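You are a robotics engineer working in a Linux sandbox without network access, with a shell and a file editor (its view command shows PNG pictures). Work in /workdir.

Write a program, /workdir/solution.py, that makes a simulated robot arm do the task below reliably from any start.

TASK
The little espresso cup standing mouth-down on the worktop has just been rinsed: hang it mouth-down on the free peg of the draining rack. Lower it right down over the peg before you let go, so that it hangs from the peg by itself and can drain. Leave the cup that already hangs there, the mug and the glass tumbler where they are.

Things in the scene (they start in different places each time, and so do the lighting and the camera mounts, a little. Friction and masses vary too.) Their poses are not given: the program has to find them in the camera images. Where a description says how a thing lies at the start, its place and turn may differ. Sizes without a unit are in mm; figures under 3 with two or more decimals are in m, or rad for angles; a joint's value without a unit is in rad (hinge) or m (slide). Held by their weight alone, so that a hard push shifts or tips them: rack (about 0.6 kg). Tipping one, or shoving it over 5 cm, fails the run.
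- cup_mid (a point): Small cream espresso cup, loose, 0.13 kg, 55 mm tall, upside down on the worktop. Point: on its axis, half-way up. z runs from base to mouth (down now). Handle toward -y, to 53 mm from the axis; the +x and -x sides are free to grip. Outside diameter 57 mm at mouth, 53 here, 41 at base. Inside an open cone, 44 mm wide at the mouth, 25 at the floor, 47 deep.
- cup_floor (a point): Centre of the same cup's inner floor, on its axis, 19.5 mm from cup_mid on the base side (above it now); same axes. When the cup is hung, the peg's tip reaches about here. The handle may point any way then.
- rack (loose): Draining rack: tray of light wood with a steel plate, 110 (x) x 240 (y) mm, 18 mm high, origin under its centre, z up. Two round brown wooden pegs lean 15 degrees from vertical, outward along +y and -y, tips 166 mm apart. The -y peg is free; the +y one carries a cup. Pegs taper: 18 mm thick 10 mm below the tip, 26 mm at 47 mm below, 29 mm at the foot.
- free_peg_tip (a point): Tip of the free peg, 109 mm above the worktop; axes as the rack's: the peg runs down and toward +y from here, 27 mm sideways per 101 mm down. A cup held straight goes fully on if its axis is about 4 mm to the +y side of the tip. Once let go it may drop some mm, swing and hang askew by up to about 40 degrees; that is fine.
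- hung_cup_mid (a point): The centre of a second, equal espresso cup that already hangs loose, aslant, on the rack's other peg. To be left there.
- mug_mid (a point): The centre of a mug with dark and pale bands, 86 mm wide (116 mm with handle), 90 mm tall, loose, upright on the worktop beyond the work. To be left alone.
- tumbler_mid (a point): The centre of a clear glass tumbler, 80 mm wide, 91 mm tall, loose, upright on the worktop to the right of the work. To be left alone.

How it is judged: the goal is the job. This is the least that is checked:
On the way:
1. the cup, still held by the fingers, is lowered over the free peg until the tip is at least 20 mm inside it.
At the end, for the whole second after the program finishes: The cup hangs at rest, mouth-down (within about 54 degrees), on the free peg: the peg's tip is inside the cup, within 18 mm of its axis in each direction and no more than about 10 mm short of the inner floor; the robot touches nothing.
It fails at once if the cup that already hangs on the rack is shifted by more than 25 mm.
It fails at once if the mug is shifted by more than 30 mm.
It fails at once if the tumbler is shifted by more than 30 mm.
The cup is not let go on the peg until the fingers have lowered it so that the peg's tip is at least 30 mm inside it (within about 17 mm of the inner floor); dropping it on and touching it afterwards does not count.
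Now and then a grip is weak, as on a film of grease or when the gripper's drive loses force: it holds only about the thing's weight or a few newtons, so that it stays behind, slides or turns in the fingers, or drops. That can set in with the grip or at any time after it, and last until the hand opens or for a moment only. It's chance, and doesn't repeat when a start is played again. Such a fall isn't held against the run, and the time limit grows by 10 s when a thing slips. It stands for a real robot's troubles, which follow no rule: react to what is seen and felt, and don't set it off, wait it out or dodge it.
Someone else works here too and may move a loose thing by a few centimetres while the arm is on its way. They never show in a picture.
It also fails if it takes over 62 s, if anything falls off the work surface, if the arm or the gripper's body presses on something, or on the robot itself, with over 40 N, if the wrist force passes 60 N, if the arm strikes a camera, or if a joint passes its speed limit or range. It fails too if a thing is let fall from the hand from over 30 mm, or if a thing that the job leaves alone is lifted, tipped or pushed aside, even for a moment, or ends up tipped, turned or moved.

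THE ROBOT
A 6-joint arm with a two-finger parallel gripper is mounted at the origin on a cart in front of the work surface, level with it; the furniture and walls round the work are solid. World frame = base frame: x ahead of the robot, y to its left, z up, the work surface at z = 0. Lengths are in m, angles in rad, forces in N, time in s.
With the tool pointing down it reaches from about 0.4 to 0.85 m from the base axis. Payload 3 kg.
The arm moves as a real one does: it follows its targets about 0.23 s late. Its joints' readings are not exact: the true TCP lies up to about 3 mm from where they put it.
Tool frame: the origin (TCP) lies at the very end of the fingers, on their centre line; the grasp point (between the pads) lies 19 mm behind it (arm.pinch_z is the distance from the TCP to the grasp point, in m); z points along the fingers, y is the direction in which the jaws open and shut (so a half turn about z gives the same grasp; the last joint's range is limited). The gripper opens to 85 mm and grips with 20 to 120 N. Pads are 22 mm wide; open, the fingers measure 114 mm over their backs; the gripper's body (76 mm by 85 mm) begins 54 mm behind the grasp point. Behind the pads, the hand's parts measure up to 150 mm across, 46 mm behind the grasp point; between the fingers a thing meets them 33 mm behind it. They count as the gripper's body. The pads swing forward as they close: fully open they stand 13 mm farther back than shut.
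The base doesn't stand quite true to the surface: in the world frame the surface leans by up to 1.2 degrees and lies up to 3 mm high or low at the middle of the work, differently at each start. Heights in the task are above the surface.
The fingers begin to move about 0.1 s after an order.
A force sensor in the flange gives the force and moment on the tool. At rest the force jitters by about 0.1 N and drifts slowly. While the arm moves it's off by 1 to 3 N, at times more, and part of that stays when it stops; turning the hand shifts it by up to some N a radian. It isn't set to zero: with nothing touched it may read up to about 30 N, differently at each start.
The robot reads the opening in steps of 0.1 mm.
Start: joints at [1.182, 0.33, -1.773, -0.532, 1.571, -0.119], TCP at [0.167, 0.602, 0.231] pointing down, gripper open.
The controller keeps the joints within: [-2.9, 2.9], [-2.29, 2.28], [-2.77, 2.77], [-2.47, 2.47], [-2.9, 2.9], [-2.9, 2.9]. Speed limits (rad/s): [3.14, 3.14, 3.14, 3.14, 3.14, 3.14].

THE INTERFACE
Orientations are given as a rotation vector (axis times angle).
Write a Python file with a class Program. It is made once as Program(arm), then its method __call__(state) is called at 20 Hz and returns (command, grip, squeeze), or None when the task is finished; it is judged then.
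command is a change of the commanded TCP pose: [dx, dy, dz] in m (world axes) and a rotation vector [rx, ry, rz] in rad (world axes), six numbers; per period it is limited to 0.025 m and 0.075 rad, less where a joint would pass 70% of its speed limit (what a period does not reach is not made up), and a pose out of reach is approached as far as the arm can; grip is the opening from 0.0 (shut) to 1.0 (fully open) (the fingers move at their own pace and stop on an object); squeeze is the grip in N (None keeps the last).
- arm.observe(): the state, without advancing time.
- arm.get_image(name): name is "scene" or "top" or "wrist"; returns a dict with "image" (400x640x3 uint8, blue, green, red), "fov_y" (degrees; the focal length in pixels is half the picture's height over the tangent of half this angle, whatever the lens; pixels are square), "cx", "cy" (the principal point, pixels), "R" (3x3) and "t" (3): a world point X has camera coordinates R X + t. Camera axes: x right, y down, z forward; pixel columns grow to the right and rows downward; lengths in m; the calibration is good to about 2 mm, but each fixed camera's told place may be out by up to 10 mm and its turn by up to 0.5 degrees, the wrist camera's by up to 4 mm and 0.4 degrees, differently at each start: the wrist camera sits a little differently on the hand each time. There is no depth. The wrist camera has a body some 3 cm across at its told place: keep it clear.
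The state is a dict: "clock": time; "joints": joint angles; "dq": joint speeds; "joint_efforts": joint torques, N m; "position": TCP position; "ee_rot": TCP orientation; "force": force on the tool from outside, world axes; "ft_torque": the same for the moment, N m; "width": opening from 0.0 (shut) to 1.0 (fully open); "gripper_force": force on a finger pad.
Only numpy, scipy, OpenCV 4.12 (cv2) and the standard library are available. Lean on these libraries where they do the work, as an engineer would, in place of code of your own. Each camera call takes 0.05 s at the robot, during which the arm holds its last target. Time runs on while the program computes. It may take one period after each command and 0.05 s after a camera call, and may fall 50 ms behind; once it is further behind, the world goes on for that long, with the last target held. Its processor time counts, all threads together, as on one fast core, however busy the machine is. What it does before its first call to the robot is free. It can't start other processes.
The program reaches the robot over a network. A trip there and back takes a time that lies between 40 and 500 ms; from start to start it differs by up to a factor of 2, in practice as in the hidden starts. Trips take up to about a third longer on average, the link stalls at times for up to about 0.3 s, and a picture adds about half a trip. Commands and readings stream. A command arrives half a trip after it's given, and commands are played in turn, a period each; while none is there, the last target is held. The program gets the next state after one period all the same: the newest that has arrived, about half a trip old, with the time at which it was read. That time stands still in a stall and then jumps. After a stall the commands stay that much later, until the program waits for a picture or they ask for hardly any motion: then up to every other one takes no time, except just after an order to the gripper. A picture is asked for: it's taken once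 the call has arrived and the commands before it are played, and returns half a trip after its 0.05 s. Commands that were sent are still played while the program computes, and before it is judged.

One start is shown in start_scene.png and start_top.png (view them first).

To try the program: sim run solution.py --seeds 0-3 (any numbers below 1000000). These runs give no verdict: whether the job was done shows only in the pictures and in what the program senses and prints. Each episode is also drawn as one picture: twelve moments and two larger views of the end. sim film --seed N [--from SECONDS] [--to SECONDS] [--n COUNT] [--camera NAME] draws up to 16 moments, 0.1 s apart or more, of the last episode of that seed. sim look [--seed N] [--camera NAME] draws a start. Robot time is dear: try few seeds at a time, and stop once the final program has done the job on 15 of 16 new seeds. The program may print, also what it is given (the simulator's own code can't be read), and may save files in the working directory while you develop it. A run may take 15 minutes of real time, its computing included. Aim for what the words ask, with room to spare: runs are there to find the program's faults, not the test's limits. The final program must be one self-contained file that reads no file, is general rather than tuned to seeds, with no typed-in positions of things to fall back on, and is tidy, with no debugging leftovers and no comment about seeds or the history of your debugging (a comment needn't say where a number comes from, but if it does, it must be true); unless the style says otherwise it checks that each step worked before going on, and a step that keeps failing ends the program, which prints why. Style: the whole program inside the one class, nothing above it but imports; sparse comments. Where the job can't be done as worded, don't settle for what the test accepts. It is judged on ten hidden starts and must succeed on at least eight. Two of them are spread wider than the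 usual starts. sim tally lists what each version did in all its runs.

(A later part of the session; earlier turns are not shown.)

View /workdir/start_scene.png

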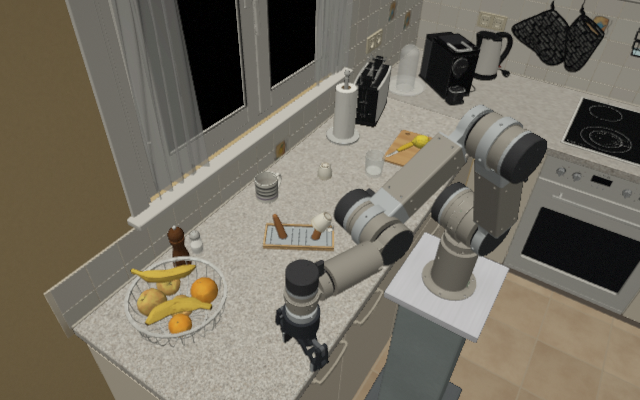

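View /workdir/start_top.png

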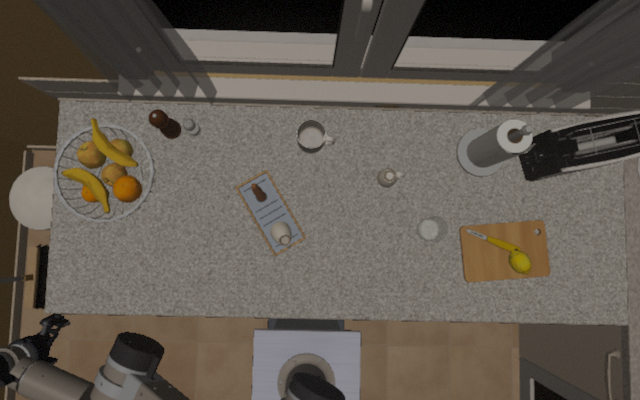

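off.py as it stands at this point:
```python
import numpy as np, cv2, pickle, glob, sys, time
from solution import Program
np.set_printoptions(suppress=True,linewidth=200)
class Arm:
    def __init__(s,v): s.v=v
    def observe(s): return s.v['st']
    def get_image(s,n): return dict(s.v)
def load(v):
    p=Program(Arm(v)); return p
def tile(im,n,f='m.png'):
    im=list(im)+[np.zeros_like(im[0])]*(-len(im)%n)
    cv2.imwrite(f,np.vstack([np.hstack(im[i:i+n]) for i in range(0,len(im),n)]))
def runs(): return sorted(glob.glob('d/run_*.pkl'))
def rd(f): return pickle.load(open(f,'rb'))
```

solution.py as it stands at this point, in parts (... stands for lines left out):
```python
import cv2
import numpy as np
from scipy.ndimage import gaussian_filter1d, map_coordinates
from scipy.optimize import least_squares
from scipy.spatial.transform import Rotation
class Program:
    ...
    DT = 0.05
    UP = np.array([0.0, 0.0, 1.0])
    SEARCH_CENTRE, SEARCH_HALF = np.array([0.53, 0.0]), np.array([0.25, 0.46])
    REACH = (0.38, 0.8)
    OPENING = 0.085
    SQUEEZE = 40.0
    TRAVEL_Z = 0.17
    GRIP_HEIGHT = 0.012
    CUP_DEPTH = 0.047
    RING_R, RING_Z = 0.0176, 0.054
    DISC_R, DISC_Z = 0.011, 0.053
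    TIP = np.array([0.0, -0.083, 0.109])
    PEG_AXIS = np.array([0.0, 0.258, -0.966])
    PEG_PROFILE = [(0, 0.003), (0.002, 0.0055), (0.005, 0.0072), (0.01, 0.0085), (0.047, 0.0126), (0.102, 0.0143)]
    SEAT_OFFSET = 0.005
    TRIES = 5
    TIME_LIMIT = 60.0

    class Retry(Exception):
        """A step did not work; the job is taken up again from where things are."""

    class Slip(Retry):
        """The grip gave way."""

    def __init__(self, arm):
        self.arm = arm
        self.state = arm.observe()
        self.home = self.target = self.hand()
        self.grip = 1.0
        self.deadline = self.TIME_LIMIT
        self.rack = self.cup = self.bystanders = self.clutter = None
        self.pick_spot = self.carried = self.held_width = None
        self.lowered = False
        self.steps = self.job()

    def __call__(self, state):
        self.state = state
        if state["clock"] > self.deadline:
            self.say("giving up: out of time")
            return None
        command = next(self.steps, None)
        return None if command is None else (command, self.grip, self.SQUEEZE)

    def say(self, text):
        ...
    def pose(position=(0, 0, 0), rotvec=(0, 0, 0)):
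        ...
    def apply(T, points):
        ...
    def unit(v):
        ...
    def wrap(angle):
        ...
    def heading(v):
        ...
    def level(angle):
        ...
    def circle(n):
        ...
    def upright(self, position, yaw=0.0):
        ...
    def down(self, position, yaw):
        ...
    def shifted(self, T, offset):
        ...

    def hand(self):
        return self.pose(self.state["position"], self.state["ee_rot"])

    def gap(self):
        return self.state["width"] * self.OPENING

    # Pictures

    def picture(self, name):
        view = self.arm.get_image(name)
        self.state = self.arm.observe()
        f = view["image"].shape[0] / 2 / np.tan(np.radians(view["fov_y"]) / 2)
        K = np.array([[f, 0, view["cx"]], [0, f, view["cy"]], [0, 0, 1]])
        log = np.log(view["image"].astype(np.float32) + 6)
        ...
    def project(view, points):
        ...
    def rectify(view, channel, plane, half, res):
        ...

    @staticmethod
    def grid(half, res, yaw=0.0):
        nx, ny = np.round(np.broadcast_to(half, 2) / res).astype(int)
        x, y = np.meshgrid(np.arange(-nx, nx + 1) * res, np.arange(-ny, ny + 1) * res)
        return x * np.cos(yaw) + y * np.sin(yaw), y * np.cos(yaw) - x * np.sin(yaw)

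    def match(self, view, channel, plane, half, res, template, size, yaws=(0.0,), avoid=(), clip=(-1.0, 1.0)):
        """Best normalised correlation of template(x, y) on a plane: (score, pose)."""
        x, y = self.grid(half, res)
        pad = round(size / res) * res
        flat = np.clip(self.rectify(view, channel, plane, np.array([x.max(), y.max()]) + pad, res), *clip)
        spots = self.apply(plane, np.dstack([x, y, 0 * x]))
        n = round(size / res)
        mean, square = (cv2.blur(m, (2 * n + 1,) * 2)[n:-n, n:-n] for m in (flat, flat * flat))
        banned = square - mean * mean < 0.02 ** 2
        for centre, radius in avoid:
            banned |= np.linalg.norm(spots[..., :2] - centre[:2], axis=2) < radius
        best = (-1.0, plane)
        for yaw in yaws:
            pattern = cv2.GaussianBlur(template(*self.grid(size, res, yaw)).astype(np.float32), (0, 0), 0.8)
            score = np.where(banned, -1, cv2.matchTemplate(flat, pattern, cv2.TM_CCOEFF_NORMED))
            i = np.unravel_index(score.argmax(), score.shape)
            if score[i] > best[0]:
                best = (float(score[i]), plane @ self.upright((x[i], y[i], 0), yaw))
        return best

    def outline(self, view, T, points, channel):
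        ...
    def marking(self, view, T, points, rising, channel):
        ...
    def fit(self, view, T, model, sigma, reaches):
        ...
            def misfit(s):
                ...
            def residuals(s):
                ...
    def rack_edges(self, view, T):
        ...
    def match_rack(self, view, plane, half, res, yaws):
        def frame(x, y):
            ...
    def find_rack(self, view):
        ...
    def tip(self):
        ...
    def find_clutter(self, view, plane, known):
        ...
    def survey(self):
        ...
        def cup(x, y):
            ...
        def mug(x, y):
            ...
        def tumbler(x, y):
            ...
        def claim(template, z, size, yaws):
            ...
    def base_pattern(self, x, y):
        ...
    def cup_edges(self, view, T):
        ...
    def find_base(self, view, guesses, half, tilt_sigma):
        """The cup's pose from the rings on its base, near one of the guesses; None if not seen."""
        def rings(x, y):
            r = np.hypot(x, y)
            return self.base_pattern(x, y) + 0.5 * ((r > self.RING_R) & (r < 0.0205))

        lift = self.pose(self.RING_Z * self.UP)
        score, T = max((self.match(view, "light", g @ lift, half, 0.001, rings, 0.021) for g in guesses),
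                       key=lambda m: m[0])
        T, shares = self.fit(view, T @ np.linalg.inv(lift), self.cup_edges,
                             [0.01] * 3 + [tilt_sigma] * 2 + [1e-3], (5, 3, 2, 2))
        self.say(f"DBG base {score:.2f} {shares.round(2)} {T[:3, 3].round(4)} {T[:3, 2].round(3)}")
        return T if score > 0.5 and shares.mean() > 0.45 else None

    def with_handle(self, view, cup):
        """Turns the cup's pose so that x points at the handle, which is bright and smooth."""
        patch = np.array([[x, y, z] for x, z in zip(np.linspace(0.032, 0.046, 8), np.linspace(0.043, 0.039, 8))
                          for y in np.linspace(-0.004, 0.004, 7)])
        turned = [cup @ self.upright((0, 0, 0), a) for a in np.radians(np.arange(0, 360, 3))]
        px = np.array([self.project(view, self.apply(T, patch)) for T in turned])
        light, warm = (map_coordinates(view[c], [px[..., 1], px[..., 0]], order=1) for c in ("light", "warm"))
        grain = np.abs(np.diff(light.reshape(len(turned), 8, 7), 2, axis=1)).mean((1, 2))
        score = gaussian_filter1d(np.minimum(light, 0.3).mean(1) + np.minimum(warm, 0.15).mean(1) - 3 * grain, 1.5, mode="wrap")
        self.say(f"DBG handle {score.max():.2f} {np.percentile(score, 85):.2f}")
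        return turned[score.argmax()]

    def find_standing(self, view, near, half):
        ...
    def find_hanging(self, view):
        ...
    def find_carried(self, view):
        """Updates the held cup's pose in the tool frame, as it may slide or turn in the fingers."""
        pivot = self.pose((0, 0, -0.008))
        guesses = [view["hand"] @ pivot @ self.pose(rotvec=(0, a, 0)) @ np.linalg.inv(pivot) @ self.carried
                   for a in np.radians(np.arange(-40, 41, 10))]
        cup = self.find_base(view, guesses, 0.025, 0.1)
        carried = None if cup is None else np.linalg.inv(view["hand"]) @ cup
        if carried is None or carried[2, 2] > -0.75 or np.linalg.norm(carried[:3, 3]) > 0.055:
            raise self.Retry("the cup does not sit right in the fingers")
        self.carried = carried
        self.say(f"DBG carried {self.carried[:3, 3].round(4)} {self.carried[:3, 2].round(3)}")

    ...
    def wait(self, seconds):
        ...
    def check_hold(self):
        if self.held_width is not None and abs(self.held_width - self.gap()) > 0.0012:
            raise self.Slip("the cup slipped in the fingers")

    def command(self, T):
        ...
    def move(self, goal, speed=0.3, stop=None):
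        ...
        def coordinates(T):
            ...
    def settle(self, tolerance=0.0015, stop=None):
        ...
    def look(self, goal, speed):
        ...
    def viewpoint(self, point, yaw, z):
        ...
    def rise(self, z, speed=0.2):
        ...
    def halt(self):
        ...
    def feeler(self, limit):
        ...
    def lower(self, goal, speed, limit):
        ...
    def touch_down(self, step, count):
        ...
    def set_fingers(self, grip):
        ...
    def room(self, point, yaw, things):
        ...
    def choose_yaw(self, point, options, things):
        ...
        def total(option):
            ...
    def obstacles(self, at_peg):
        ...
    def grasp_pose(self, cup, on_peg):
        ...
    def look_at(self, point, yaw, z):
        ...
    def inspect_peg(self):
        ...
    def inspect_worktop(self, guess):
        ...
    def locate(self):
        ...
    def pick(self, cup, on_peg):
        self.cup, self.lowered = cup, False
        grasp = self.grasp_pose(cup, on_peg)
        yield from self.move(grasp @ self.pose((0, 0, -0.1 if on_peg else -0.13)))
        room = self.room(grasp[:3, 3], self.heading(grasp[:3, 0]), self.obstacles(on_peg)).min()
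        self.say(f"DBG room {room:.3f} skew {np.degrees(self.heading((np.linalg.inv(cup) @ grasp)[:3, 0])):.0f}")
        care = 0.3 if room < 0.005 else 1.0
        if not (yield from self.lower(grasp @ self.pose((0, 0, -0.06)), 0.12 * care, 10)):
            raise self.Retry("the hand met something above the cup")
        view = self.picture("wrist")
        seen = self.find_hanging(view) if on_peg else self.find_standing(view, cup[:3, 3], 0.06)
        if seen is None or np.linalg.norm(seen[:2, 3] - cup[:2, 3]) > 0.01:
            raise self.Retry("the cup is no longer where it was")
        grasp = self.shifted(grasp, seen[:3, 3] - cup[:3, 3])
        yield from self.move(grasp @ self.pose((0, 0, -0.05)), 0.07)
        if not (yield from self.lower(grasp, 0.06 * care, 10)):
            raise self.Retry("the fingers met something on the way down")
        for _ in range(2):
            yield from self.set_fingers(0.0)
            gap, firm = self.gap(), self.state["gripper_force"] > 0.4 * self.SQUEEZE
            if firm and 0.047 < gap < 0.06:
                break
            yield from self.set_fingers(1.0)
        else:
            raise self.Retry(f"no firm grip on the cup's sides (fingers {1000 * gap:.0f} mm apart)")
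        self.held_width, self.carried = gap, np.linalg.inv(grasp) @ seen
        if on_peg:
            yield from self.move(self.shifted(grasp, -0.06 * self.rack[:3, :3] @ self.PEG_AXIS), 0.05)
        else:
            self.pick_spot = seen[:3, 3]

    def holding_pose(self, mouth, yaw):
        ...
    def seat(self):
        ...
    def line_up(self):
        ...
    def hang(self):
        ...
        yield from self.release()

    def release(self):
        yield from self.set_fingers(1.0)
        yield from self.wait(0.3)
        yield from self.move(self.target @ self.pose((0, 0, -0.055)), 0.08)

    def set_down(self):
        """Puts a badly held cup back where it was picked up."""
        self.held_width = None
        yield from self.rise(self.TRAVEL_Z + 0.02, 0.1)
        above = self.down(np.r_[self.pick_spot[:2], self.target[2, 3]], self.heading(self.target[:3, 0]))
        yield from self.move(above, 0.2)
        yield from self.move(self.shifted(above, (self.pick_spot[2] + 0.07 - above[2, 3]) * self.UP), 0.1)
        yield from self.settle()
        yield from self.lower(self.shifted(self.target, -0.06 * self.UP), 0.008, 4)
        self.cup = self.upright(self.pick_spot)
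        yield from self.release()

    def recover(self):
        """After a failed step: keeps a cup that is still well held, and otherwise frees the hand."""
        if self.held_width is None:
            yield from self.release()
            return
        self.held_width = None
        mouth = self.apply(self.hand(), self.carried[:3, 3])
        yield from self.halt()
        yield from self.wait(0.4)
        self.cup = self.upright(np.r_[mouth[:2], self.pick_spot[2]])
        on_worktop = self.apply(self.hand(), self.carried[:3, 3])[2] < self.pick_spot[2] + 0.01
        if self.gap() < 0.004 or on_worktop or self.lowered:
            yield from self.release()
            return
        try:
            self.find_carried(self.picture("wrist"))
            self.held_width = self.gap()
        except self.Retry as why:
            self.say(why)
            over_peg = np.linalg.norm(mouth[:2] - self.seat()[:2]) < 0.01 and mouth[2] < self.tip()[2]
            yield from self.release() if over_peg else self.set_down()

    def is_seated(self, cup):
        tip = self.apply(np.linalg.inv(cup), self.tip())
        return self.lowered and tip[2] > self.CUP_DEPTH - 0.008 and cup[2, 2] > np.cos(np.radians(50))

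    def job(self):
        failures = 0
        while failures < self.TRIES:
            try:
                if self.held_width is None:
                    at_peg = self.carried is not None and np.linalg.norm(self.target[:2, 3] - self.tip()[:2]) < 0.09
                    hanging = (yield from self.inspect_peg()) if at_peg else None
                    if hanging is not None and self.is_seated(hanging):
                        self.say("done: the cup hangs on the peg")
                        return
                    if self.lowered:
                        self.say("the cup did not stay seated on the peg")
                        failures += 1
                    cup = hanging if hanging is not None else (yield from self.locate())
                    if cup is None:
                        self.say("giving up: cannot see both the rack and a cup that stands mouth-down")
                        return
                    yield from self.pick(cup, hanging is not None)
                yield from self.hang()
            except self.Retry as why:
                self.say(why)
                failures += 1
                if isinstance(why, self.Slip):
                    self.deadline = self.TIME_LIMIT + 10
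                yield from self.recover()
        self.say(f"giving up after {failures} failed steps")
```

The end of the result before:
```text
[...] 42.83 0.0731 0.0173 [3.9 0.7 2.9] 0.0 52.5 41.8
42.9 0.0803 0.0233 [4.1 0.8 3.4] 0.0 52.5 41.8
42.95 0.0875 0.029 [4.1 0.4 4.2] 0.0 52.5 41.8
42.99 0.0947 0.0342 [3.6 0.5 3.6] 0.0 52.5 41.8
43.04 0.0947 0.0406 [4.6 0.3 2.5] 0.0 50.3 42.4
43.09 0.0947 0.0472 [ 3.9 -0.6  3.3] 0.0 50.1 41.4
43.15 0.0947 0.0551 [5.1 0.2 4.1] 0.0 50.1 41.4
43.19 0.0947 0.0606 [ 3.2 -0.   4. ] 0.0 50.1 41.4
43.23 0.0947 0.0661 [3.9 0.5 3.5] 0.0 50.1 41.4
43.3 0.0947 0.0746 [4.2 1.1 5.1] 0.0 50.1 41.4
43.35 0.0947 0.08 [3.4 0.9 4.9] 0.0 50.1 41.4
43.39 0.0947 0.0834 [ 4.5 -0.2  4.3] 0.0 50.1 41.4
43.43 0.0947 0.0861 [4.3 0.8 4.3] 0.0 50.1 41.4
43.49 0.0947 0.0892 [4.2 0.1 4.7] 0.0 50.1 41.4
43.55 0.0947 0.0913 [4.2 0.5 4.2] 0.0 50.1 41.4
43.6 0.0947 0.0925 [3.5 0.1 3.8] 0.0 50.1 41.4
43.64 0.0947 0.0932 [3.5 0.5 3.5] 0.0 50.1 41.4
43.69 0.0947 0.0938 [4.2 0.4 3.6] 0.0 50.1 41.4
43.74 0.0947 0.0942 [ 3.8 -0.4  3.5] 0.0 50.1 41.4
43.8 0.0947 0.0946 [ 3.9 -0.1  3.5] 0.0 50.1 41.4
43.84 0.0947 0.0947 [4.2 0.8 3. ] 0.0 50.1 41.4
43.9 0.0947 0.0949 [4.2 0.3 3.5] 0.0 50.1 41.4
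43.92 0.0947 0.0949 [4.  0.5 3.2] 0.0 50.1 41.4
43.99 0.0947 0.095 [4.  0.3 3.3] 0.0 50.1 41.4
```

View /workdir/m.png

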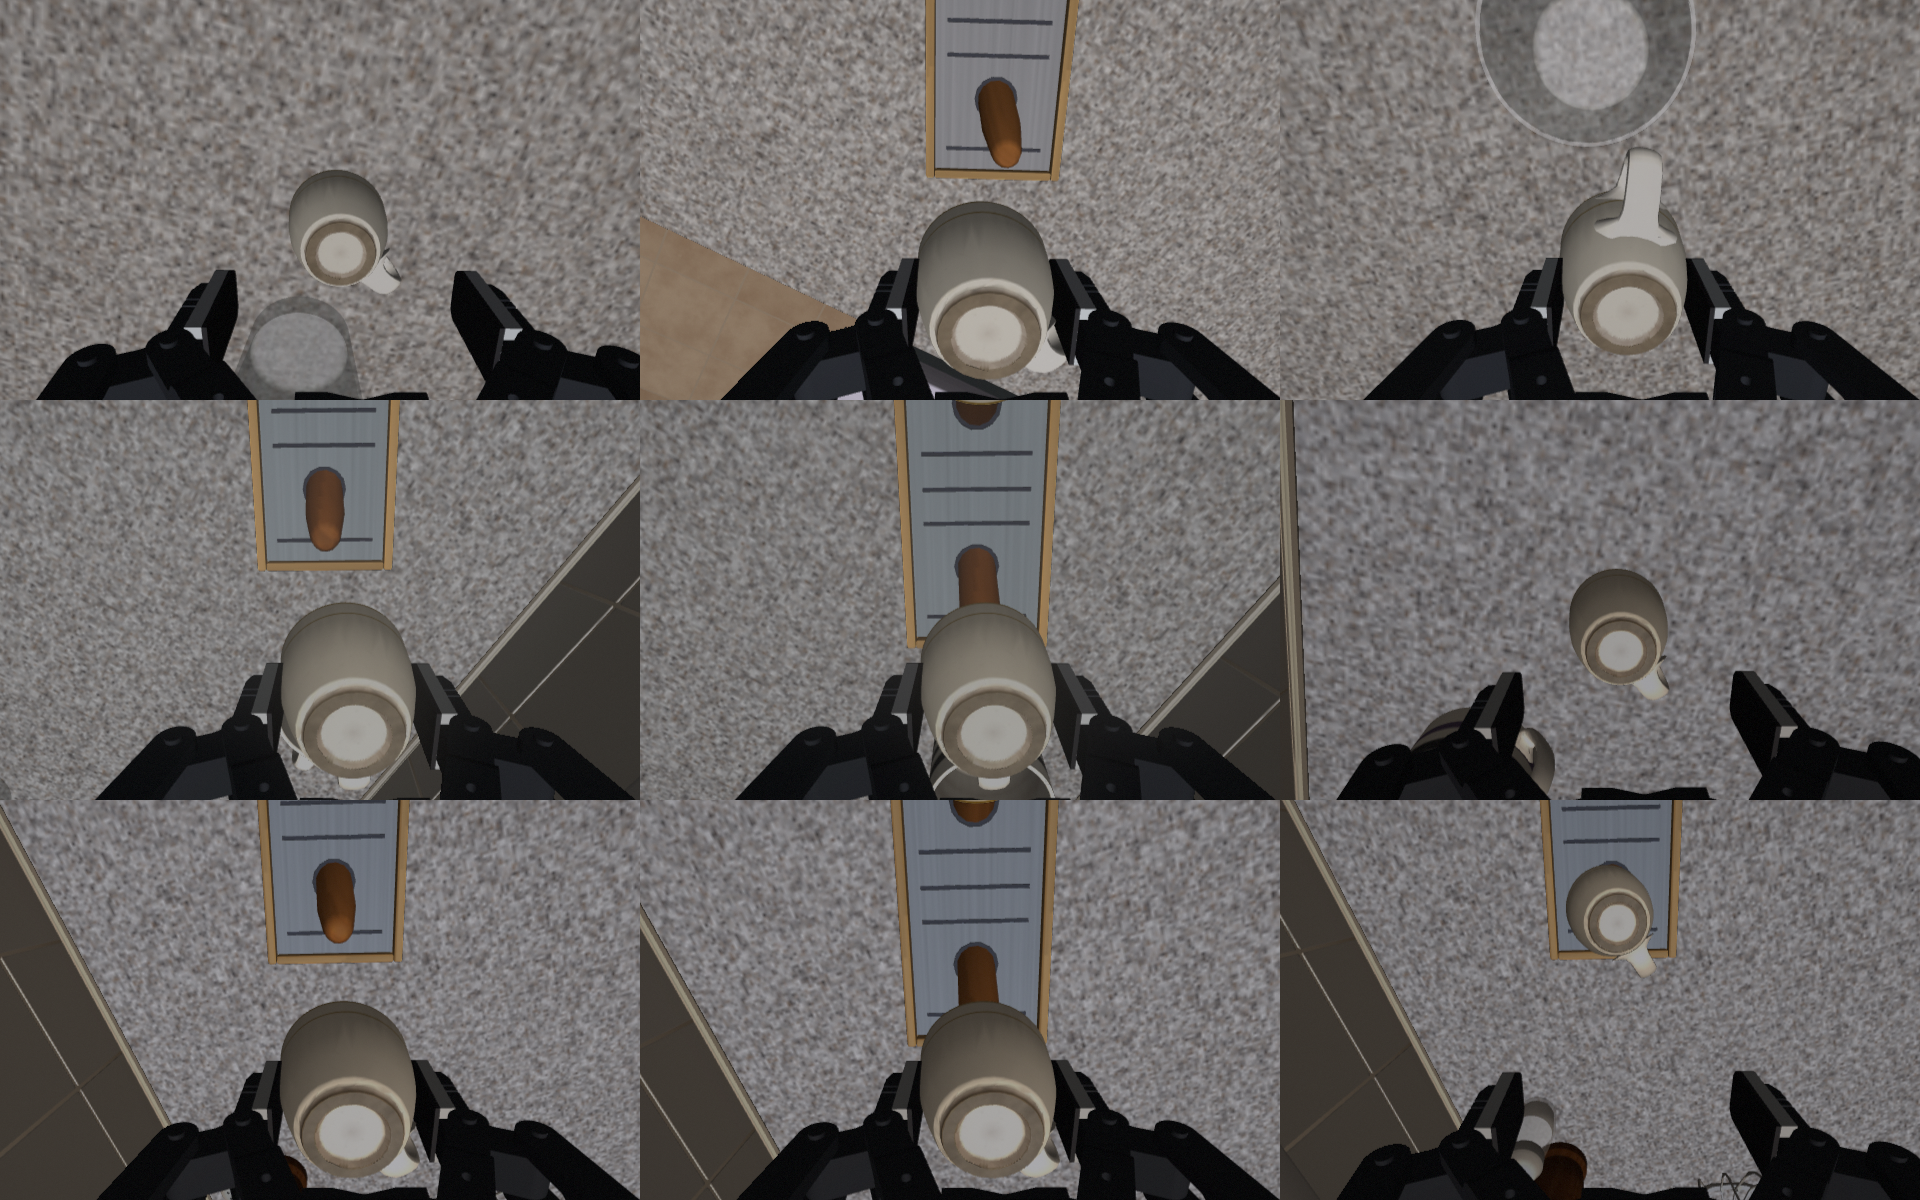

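```bash
cd /workdir; python3 - <<'E'
s=open('solution.py').read()
def rep(a,b):
    global s
    assert s.count(a)==1,a
    s=s.replace(a,b)
rep("yaws=(0.0,), avoid=(), clip=(-1.0, 1.0)):","yaws=(0.0,), avoid=(), clip=(-1.0, 1.0), disc=False):")
rep('''        best = (-1.0, plane)
''','''        window = (np.hypot(*self.grid(size, res)) < size).astype(np.uint8) if disc else None
        best = (-1.0, plane)
''')
rep('''            score = np.where(banned, -1, cv2.matchTemplate(flat, pattern, cv2.TM_CCOEFF_NORMED))
''','''            score = cv2.matchTemplate(flat, pattern, cv2.TM_CCOEFF_NORMED, mask=window)
            score[banned | ~(np.abs(score) < 0.99)] = -1
''')
a=s.index("        def rings(x, y)"); b=s.index("    def with_handle")
s=s[:a]+'''        def rings(x, y):
            return self.base_pattern(x, y) + 0.5 * (np.hypot(x, y) > self.RING_R)

        lift = self.pose(self.RING_Z * self.UP)
        matches = [self.match(view, "light", g @ lift, half, 0.001, rings, 0.019, clip=(-0.6, 1.0), disc=True)
                   for g in guesses]
        fits = [self.fit(view, T @ np.linalg.inv(lift), self.cup_edges, [0.01] * 3 + [tilt_sigma] * 2 + [1e-3], (5, 3, 2, 2))
                for _, T in sorted(matches, key=lambda m: -m[0])[:3]]
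        T, shares = max(fits, key=lambda f: f[1].mean())
        self.say(f"DBG base {max(m[0] for m in matches):.2f} {shares.round(2)} {T[:3, 3].round(4)} {T[:3, 2].round(3)}")
        return T if shares.mean() > 0.55 else None

'''+s[b:]
rep("    TRIES = 5\n    TIME_LIMIT = 60.0\n","    TRIES = 6\n    LAST_LOOK = 56.0\n")
rep('''    class Slip(Retry):
        """The grip gave way."""

''','')
rep("self.Slip(","self.Retry(")
rep("        self.deadline = self.TIME_LIMIT\n","")
rep('''        if state["clock"] > self.deadline:
            self.say("giving up: out of time")
            return None
''','')
rep('''                if isinstance(why, self.Slip):
                    self.deadline = self.TIME_LIMIT + 10
''','')
rep('''                if self.held_width is None:
                    at_peg''','''                if self.lowered and self.state["clock"] > self.LAST_LOOK:
                    self.say("done: the cup was let go on the peg; no time is left to look at it")
                    return
                if self.held_width is None:
                    at_peg''')
a=s.index("    def set_down"); b=s.index("    def is_seated")
s=s[:a]+'''    def set_down(self, overhang):
        """Puts the cup back where it was picked up; it reaches at most `overhang` below the fingertips."""
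        self.held_width = None
        if not self.above(self.pick_spot, 0.02):
            yield from self.rise(self.TRAVEL_Z - self.GRIP_HEIGHT + overhang, 0.1)
            yield from self.move(self.down(np.r_[self.pick_spot[:2], self.target[2, 3]], self.heading(self.target[:3, 0])), 0.15)
        if self.gap() > 0.004:
            yield from self.move(self.shifted(self.target, min(0, self.pick_spot[2] + overhang - self.target[2, 3]) * self.UP), 0.1)
            yield from self.settle()
            yield from self.lower(self.shifted(self.target, (self.pick_spot[2] + 0.01 - self.target[2, 3]) * self.UP), 0.008, 4)
        self.cup = self.upright(self.pick_spot)

    def recover(self):
        """After a failed step: keeps a cup that is still well held, and otherwise frees the hand."""
        if self.held_width is not None:
            self.held_width = None
            mouth = self.apply(self.hand(), self.carried[:3, 3])
            self.cup = self.upright(np.r_[mouth[:2], self.pick_spot[2]])
            yield from self.halt()
            yield from self.wait(0.2)
            mouth = self.apply(self.hand(), self.carried[:3, 3])
            if self.gap() > 0.004 and mouth[2] > self.pick_spot[2] + 0.006 and not self.lowered:
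                try:
                    self.find_carried(self.picture("wrist"))
                except self.Retry as why:
                    self.say(why)
                    on_peg = self.above(self.seat(), 0.015) and mouth[2] < self.tip()[2]
                    if self.gap() > 0.004 and not on_peg:
                        yield from self.set_down(0.065)
                else:
                    if self.is_firm() or not self.above(self.pick_spot, 0.1):
                        self.held_width = self.gap()
                        return
                    self.say("the grip is weak: setting the cup down")
                    yield from self.set_down(self.carried[2, 3] + 0.005)
        yield from self.release()

'''+s[b:]
rep('''    # Pictures
''','''    def is_firm(self):
        return self.state["gripper_force"] > 0.5 * self.SQUEEZE

    def above(self, point, within):
        return np.linalg.norm(self.target[:2, 3] - point[:2]) < within

    # Pictures
''')
rep('''self.gap(), self.state["gripper_force"] > 0.4 * self.SQUEEZE''','''self.gap(), self.is_firm()''')
rep("np.linalg.norm(self.target[:2, 3] - self.tip()[:2]) < 0.09","self.above(self.tip(), 0.09)")
open('solution.py','w').write(s)
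E
cat > t5.py <<'E'
from off import *
for f in runs():
    ims,_=rd(f); print(f)
    for i,v in enumerate(ims):
        if v['name']!='wrist': continue
        p=load(v); p.rack=v['rack']; p.carried=v['carried']; out=[]; p.say=lambda t:out.append(str(t)[4:]); view=p.picture('wrist'); t=time.time()
        if .5<v['st']['width']<.7:
            try: p.find_carried(view)
            except p.Retry: out.append('FAIL')
            out=[out[0][:22],out[1]]
        elif v['st']['width']>.9:
            if p.above(p.tip(),.07) and p.carried is not None: p.find_hanging(view)
            elif v['cup'] is not None:
                c=p.find_standing(view,v['cup'][:3,3],.11)
                if c is not None: c=p.with_handle(view,c); out.append(f'{np.degrees(p.heading(c[:3,0])):.0f}')
        print('  ',i,round(time.time()-t,2),' | '.join(out))
E
python3 t5.py
```

```text
d/run_1799221272.142.pkl
   1 0.07 base 0.95 [1. 1.] [ 0.6287 -0.1924 -0.0018] [-0. -0.  1.] | handle 0.08 -0.18 | 126
   2 0.06 base 0.95 [1. 1.] [ 0.6286 -0.1923 -0.0017] [ 0.001 -0.     1.   ] | handle -0.08 -0.22 | 129
   3 0.16 base 0.94 [0.98 1.  ]  | carried [-0.0018 -0.0009  0.0138] [ 0.021 -0.02  -1.   ]
   4 0.17 base 0.92 [1. 1.] [0.4 | carried [-0.0014 -0.001   0.0137] [ 0.017 -0.022 -1.   ]
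   5 0.16 base 0.91 [1.   0.98]  | carried [-0.0018 -0.0009  0.0136] [ 0.018 -0.019 -1.   ]
   6 0.23 base 0.92 [1. 1.] [0.5 | carried [-0.0022 -0.0011  0.0139] [ 0.033 -0.015 -0.999]
   7 0.21 base 0.91 [1.   0.98] [0.4995 0.2371 0.062 ] [0.005 0.087 0.996] | tip in cup [0.0008 0.0043 0.0499]
   8 0.16 base 0.92 [1. 1.] [0.4982 0.2802 0.0801] [ 0.021 -0.754  0.656] | tip in cup [0.0013 0.0009 0.0465]
d/run_1799221272.744.pkl
   1 0.07 base 0.88 [1. 1.] [ 0.4463 -0.0375 -0.0022] [ 0. -0.  1.] | handle -0.01 -0.21 | -30
   2 0.09 base 0.92 [1.   0.98] [ 0.4473 -0.0383 -0.0034] [-0. -0.  1.] | handle -0.11 -0.24 | -30
   3 0.2 base 0.91 [1.   0.93]  | carried [-0.0004  0.0023  0.013 ] [-0.008 -0.019 -1.   ]
   4 0.22 base 0.90 [1.   0.97]  | carried [-0.0006  0.0025  0.0129] [-0.011 -0.021 -1.   ]
   5 0.22 base 0.87 [1.   0.88]  | carried [-0.0006  0.0024  0.013 ] [-0.009 -0.018 -1.   ]
   6 0.23 base 0.87 [1.   0.97]  | carried [-0.0006  0.0023  0.0132] [-0.009 -0.019 -1.   ]
   7 0.26 base 0.86 [1.  0.9] [0.5747 0.1588 0.0623] [ 0.031 -0.031  0.999] | tip in cup [-0.0016  0.0054  0.0489]
   8 0.23 base 0.91 [1.   0.97] [0.5746 0.1584 0.0624] [ 0.028 -0.018  0.999] | tip in cup [-0.0014  0.0052  0.0488]
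d/run_1799221388.547.pkl
   1 0.07 base 0.96 [1. 1.] [ 0.6086 -0.1941 -0.0012] [-0. -0.  1.] | handle 0.06 -0.16 | 90
   2 0.09 base 0.94 [1. 1.] [ 0.6092 -0.1934 -0.0016] [-0. -0.  1.] | handle -0.11 -0.23 | 39
   3 0.23 base 0.92 [1.   0.98]  | carried [-0.0027  0.0012  0.0137] [ 0.025  0.009 -1.   ]
   4 0.17 base 0.91 [1.   0.98]  | carried [-0.0027  0.0009  0.0137] [ 0.029  0.013 -1.   ]
   5 0.21 base 0.89 [1.   0.77]  | carried [-0.0031  0.0009  0.0137] [ 0.027  0.014 -1.   ]
   6 0.19 base 0.92 [1.   0.98]  | carried [-0.0028  0.001   0.0137] [ 0.023  0.013 -1.   ]
   7 0.23 base 0.92 [1. 1.] [ 0.6264 -0.0115  0.0617] [-0.074 -0.009  0.997] | tip in cup [ 0.0022 -0.005   0.0492]
   8 0.18 base 0.93 [1. 1.] [ 0.6266 -0.013   0.062 ] [-0.074  0.006  0.997] | tip in cup [ 0.002  -0.0043  0.0487]
d/run_1799221388.676.pkl
   1 0.07 base 0.91 [1. 1.] [ 0.5811 -0.2149  0.0034] [-0. -0.  1.] | handle 0.16 -0.18 | 78
   2 0.07 base 0.92 [1. 1.] [ 0.5814 -0.2145  0.0025] [0. 0. 1.] | handle -0.17 -0.25 | 78
   3 0.18 base 0.90 [0.98 0.98]  | carried [-0.0018  0.003   0.0134] [ 0.012 -0.016 -1.   ]
   4 0.18 base 0.90 [0.98 0.98]  | carried [-0.0018  0.0035  0.0133] [ 0.01  -0.022 -1.   ]
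   5 0.17 base 0.91 [1. 1.] [0.5 | carried [-0.0021  0.0032  0.0131] [ 0.005 -0.021 -1.   ]
   6 0.17 base 0.91 [1.   0.98]  | carried [-0.0015  0.0029  0.0132] [ 0.002 -0.016 -1.   ]
   7 0.21 base 0.89 [1.  0.9] [0.5751 0.0525 0.066 ] [-0.08   0.001  0.997] | tip in cup [-0.0043 -0.0033  0.0494]
   8 0.17 base 0.91 [1. 1.] [0.5746 0.0535 0.0663] [-0.07  -0.015  0.997] | tip in cup [-0.0042 -0.0036  0.0491]
d/run_1799221388.682.pkl
   1 0.05 base 0.93 [1. 1.] [ 0.5421 -0.1689 -0.0002] [-0.  0.  1.] | handle 0.16 -0.18 | 84
   2 0.08 base 0.92 [1. 1.] [ 0.5422 -0.1683 -0.0013] [0. 0. 1.] | handle -0.13 -0.23 | 78
   3 0.19 base 0.87 [0.95 0.9 ]  | carried [-0.0014  0.0023  0.0131] [ 0.008 -0.038 -0.999]
   4 0.17 base 0.88 [1.   0.85]  | carried [-0.0009  0.0025  0.0132] [ 0.005 -0.043 -0.999]
   5 0.18 base 0.89 [1.   0.85]  | carried [-0.001   0.0023  0.0128] [-0.002 -0.039 -0.999]
   6 0.2 base 0.89 [0.97 0.88]  | carried [-0.0013  0.0027  0.0132] [ 0.002 -0.044 -0.999]
   7 0.2 base 0.81 [1.   0.78] [0.6617 0.2366 0.0585] [0.041 0.036 0.999] | tip in cup [-0.001   0.0052  0.0498]
   8 0.17 base 0.91 [1. 1.] [0.6624 0.2358 0.0585] [0.022 0.034 0.999] | tip in cup [-0.0007  0.0061  0.0498]
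d/run_1799221388.709.pkl
   1 0.06 base 0.91 [1. 1.] [ 0.4992  0.0198 -0.0034] [ 0. -0.  1.] | handle 0.16 -0.19 | -93
   2 0.07 base 0.92 [1.   0.97] [ 0.4998  0.0191 -0.0042] [ 0. -0.  1.] | handle -0.19 -0.24 | -81
   3 0.2 base 0.86 [0.93 0.8 ]  | carried [-0.0004  0.0026  0.013 ] [-0.01  -0.003 -1.   ]
   4 0.18 base 0.87 [1.   0.78]  | carried [-0.0001  0.0033  0.0129] [-0.01  -0.011 -1.   ]
   5 0.18 base 0.85 [0.97 0.82]  | carried [-0.0008  0.003   0.013 ] [-0.007 -0.011 -1.   ]
   6 0.18 base 0.86 [1.   0.77]  | carried [-0.0001  0.0031  0.0129] [-0.022 -0.012 -1.   ]
   7 0.21 base 0.81 [1.  0.8] [0.4741 0.1543 0.0611] [-0.076  0.028  0.997] | tip in cup [-0.0051 -0.0005  0.0498]
   8 0.17 base 0.89 [1. 1.] [0.4745 0.1547 0.0614] [-0.076  0.008  0.997] | tip in cup [-0.0055  0.      0.0495]
d/run_1799221461.777.pkl
   1 0.06 base 0.92 [1. 1.] [ 0.5215 -0.0795  0.0005] [-0.  0.  1.] | handle 0.15 -0.22 | 66
   2 0.09 base 0.91 [0.98 1.  ] [ 0.522  -0.0792 -0.0002] [ 0. -0.  1.] | handle -0.17 -0.23 | 108
   3 0.24 base 0.89 [0.98 0.98]  | carried [-0.0023  0.0008  0.0134] [ 0.027 -0.015 -1.   ]
   4 0.0 
   5 0.09 base 0.92 [1. 1.] [ 0.5248 -0.0809  0.0004] [0. 0. 1.] | handle 0.17 -0.21 | 69
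   6 0.1 base 0.90 [0.97 1.  ] [ 0.5252 -0.0807 -0.0002] [-0. -0.  1.] | handle -0.17 -0.23 | 105
   7 0.2 base 0.89 [0.98 0.92]  | carried [-0.0025  0.001   0.0137] [ 0.032 -0.021 -0.999]
   8 0.19 base 0.89 [0.98 0.95]  | carried [-0.0026  0.0012  0.0138] [ 0.035 -0.026 -0.999]
   9 0.18 base 0.90 [0.97 0.97]  | carried [-0.003   0.0014  0.0137] [ 0.033 -0.029 -0.999]
   10 0.18 base 0.89 [0.95 0.97]  | carried [-0.0026  0.0009  0.0139] [ 0.026 -0.019 -0.999]
   11 0.21 base 0.89 [0.98 0.95] [0.4855 0.2606 0.0673] [-0.082  0.065  0.994] | tip in cup [-0.0047  0.0009  0.0497]
   12 0.19 base 0.89 [1. 1.] [0.4854 0.2617 0.0673] [-0.079  0.025  0.997] | tip in cup [-0.0048  0.0017  0.0496]
d/run_1799221465.091.pkl
   1 0.05 base 0.95 [1. 1.] [ 0.4324 -0.1215  0.0006] [ 0. -0.  1.] | handle 0.23 -0.20 | -15
   2 0.06 base 0.95 [1. 1.] [ 0.4326 -0.121  -0.0004] [-0.  0.  1.] | handle 0.18 -0.24 | -12
   3 0.18 base 0.91 [1.   0.93]  | carried [-0.0006  0.0002  0.013 ] [ 0.013 -0.012 -1.   ]
   4 0.18 base 0.93 [1.   0.97]  | carried [-0.0007  0.0003  0.0132] [ 0.012 -0.008 -1.   ]
   5 0.19 base 0.90 [1.   0.75]  | carried [-0.0011  0.0002  0.0131] [ 0.015 -0.014 -1.   ]
   6 0.24 base 0.92 [0.98 0.9 ]  | carried [-0.0006  0.0004  0.0132] [ 0.002 -0.015 -1.   ]
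   7 0.28 base 0.89 [1.   0.88] [0.6341 0.1691 0.0608] [ 0.11  -0.061  0.992] | tip in cup [ 0.0045 -0.0005  0.0501]
   8 0.21 base 0.93 [1. 1.] [0.6092 0.1683 0.071 ] [ 0.588 -0.066  0.806] | tip in cup [0.0053 0.0005 0.0521]
d/run_1799221764.870.pkl
   1 0.08 base 0.92 [1. 1.] [ 0.5722 -0.016  -0.0014] [-0. -0.  1.] | handle 0.16 -0.22 | 171
   2 0.08 base 0.91 [1. 1.] [ 0.5726 -0.016  -0.0014] [ 0. -0.  1.] | handle -0.12 -0.21 | 171
   3 0.26 base 0.44 [0.37 0.13] [0.4878 0.3296 0.0759] [-0.191  0.237  0.952]
   4 0.3 base 0.44 [0.22 0.28] [0.4922 0.3738 0.0667] [-0.229 -0.57   0.789]
d/run_1799221764.871.pkl
   1 0.08 base 0.91 [1. 1.] [ 0.621  -0.0629  0.    ] [ 0. -0.  1.] | handle 0.15 -0.24 | -105
   3 0.09 base 0.91 [0.98 1.  ] [ 0.621  -0.0629 -0.    ] [-0. -0.  1.] | handle 0.15 -0.24 | -105
d/run_1799221765.357.pkl
   1 0.09 base 0.87 [0.95 1.  ] [ 0.5399 -0.127   0.0017] [0. 0. 1.] | handle 0.05 -0.22 | -3
   2 0.09 base 0.87 [0.95 1.  ] [ 0.5404 -0.1275  0.0014] [-0.     0.001  1.   ] | handle 0.02 -0.25 | -3
   3 0.29 base 0.42 [0.37 0.2 ] [0.5248 0.2034 0.066 ] [-0.389  0.33   0.86 ]
   4 0.11 base 0.35 [0.33 0.08] [ 0.473   0.2016 -0.004 ] [0. 0. 1.]
   6 0.09 base 0.44 [0.05 0.15] [ 0.693  -0.0368 -0.0003] [ 0. -0.  1.]
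d/run_1799221765.436.pkl
   1 0.09 base 0.91 [1. 1.] [ 0.4542 -0.2629  0.002 ] [ 0. -0.  1.] | handle 0.11 -0.24 | -36
   3 0.08 base 0.91 [1. 1.] [ 0.4542 -0.2629  0.0021] [0. 0. 1.] | handle 0.12 -0.24 | -33
d/run_1799221991.966.pkl
   1 0.0 
   2 0.08 base 0.91 [0.9 1. ] [ 0.4552 -0.2638  0.0005] [ 0. -0.  1.] | handle -0.07 -0.24 | -33
   3 0.27 base 0.86 [0.82 0.77]  | carried [-0.0013  0.0005  0.0126] [ 0.011 -0.004 -1.   ]
   4 0.25 base 0.85 [0.9 0.7] [0 | carried [-0.0006 -0.0019  0.0114] [ 0.014  0.04  -0.999]
   5 0.09 base 0.92 [0.98 1.  ] [ 0.4553 -0.2637  0.0016] [0. 0. 1.] | handle 0.14 -0.24 | -111
   6 0.09 base 0.90 [1. 1.] [ 0.4562 -0.2635  0.0001] [0.    0.001 1.   ] | handle 0.12 -0.19 | -108
   7 0.24 base 0.81 [0.77 0.63]  | carried [-0.0093 -0.0034  0.0195] [ 0.185  0.073 -0.98 ]
   8 0.09 base 0.91 [0.93 1.  ] [ 0.4558 -0.2652  0.0015] [0. 0. 1.] | handle 0.18 -0.23 | -108
   9 0.09 base 0.90 [0.98 1.  ] [ 0.4567 -0.2651  0.0002] [0. 0. 1.] | handle 0.09 -0.18 | -108
d/run_1799221992.003.pkl
   1 0.0 
   2 0.08 base 0.92 [1. 1.] [ 0.4085 -0.1668  0.0011] [-0.  0.  1.] | handle -0.06 -0.22 | -48
   3 0.24 base 0.89 [0.98 0.87]  | carried [-0.0025  0.0022  0.0138] [ 0.02  -0.005 -1.   ]
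   4 0.24 base 0.86 [1.   0.83]  | carried [-0.0031  0.0026  0.0139] [ 0.023 -0.005 -1.   ]
   5 0.24 base 0.86 [1.   0.78]  | carried [-0.0026  0.0026  0.0138] [ 0.021 -0.005 -1.   ]
   6 0.08 base 0.94 [1. 1.] [ 0.4047 -0.1666  0.0013] [-0.  0.  1.] | handle 0.19 -0.22 | -54
   7 0.08 base 0.90 [1. 1.] [ 0.4095 -0.1651  0.0011] [-0.  0.  1.] | handle -0.05 -0.23 | -54
   8 0.23 base 0.90 [0.97 1.  ]  | carried [-0.0027  0.0019  0.014 ] [ 0.019 -0.007 -1.   ]
   9 0.26 base 0.86 [0.98 0.8 ]  | carried [-0.0022  0.0032  0.0137] [ 0.013 -0.021 -1.   ]
   10 0.22 base 0.85 [1.  0.8] [0 | carried [-0.002   0.0031  0.0142] [ 0.017 -0.025 -1.   ]
d/run_1799221992.712.pkl
   1 0.0 
   2 0.1 base 0.92 [1. 1.] [ 0.6213 -0.0633 -0.0008] [-0. -0.  1.] | handle -0.12 -0.26 | -102
   3 0.23 base 0.89 [0.9 0.8] [0 | carried [0.0002 0.0017 0.0119] [ 0.001  0.033 -0.999]
   4 0.25 base 0.89 [0.95 0.92]  | carried [-0.0011  0.0024  0.0126] [ 0.006  0.016 -1.   ]
   5 0.22 base 0.92 [1. 1.] [0.4589 0.1005 0.0659] [0.252 0.194 0.948] | tip in cup [-0.0041 -0.0002  0.0481]
d/run_1799221993.112.pkl
   1 0.0 
   2 0.09 base 0.94 [1. 1.] [ 0.6312 -0.1714 -0.0049] [ 0. -0.  1.] | handle 0.02 -0.27 | 132
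   3 0.07 base 0.93 [1. 1.] [ 0.6337 -0.1718 -0.0038] [ 0. -0.  1.] | handle 0.22 -0.16 | 138
   4 0.08 base 0.93 [1. 1.] [ 0.6303 -0.1714 -0.0048] [ 0. -0.  1.] | handle 0.02 -0.27 | 135
   5 0.08 base 0.93 [1. 1.] [ 0.6327 -0.1719 -0.0035] [ 0. -0.  1.] | handle 0.23 -0.19 | 138
   6 0.09 base 0.93 [1. 1.] [ 0.6294 -0.1716 -0.0047] [ 0. -0.  1.] | handle -0.01 -0.28 | 138
   7 0.23 base 0.92 [1.   0.98]  | carried [-0.0019  0.0017  0.0135] [ 0.019 -0.004 -1.   ]
   8 0.22 base 0.91 [1.   0.97]  | carried [-0.0024  0.0021  0.0137] [ 0.02  -0.009 -1.   ]
   9 0.2 base 0.92 [1. 1.] [0.6116 0.1789 0.0622] [-0.093  0.108  0.99 ] | tip in cup [0.0013 0.0055 0.0487]
```

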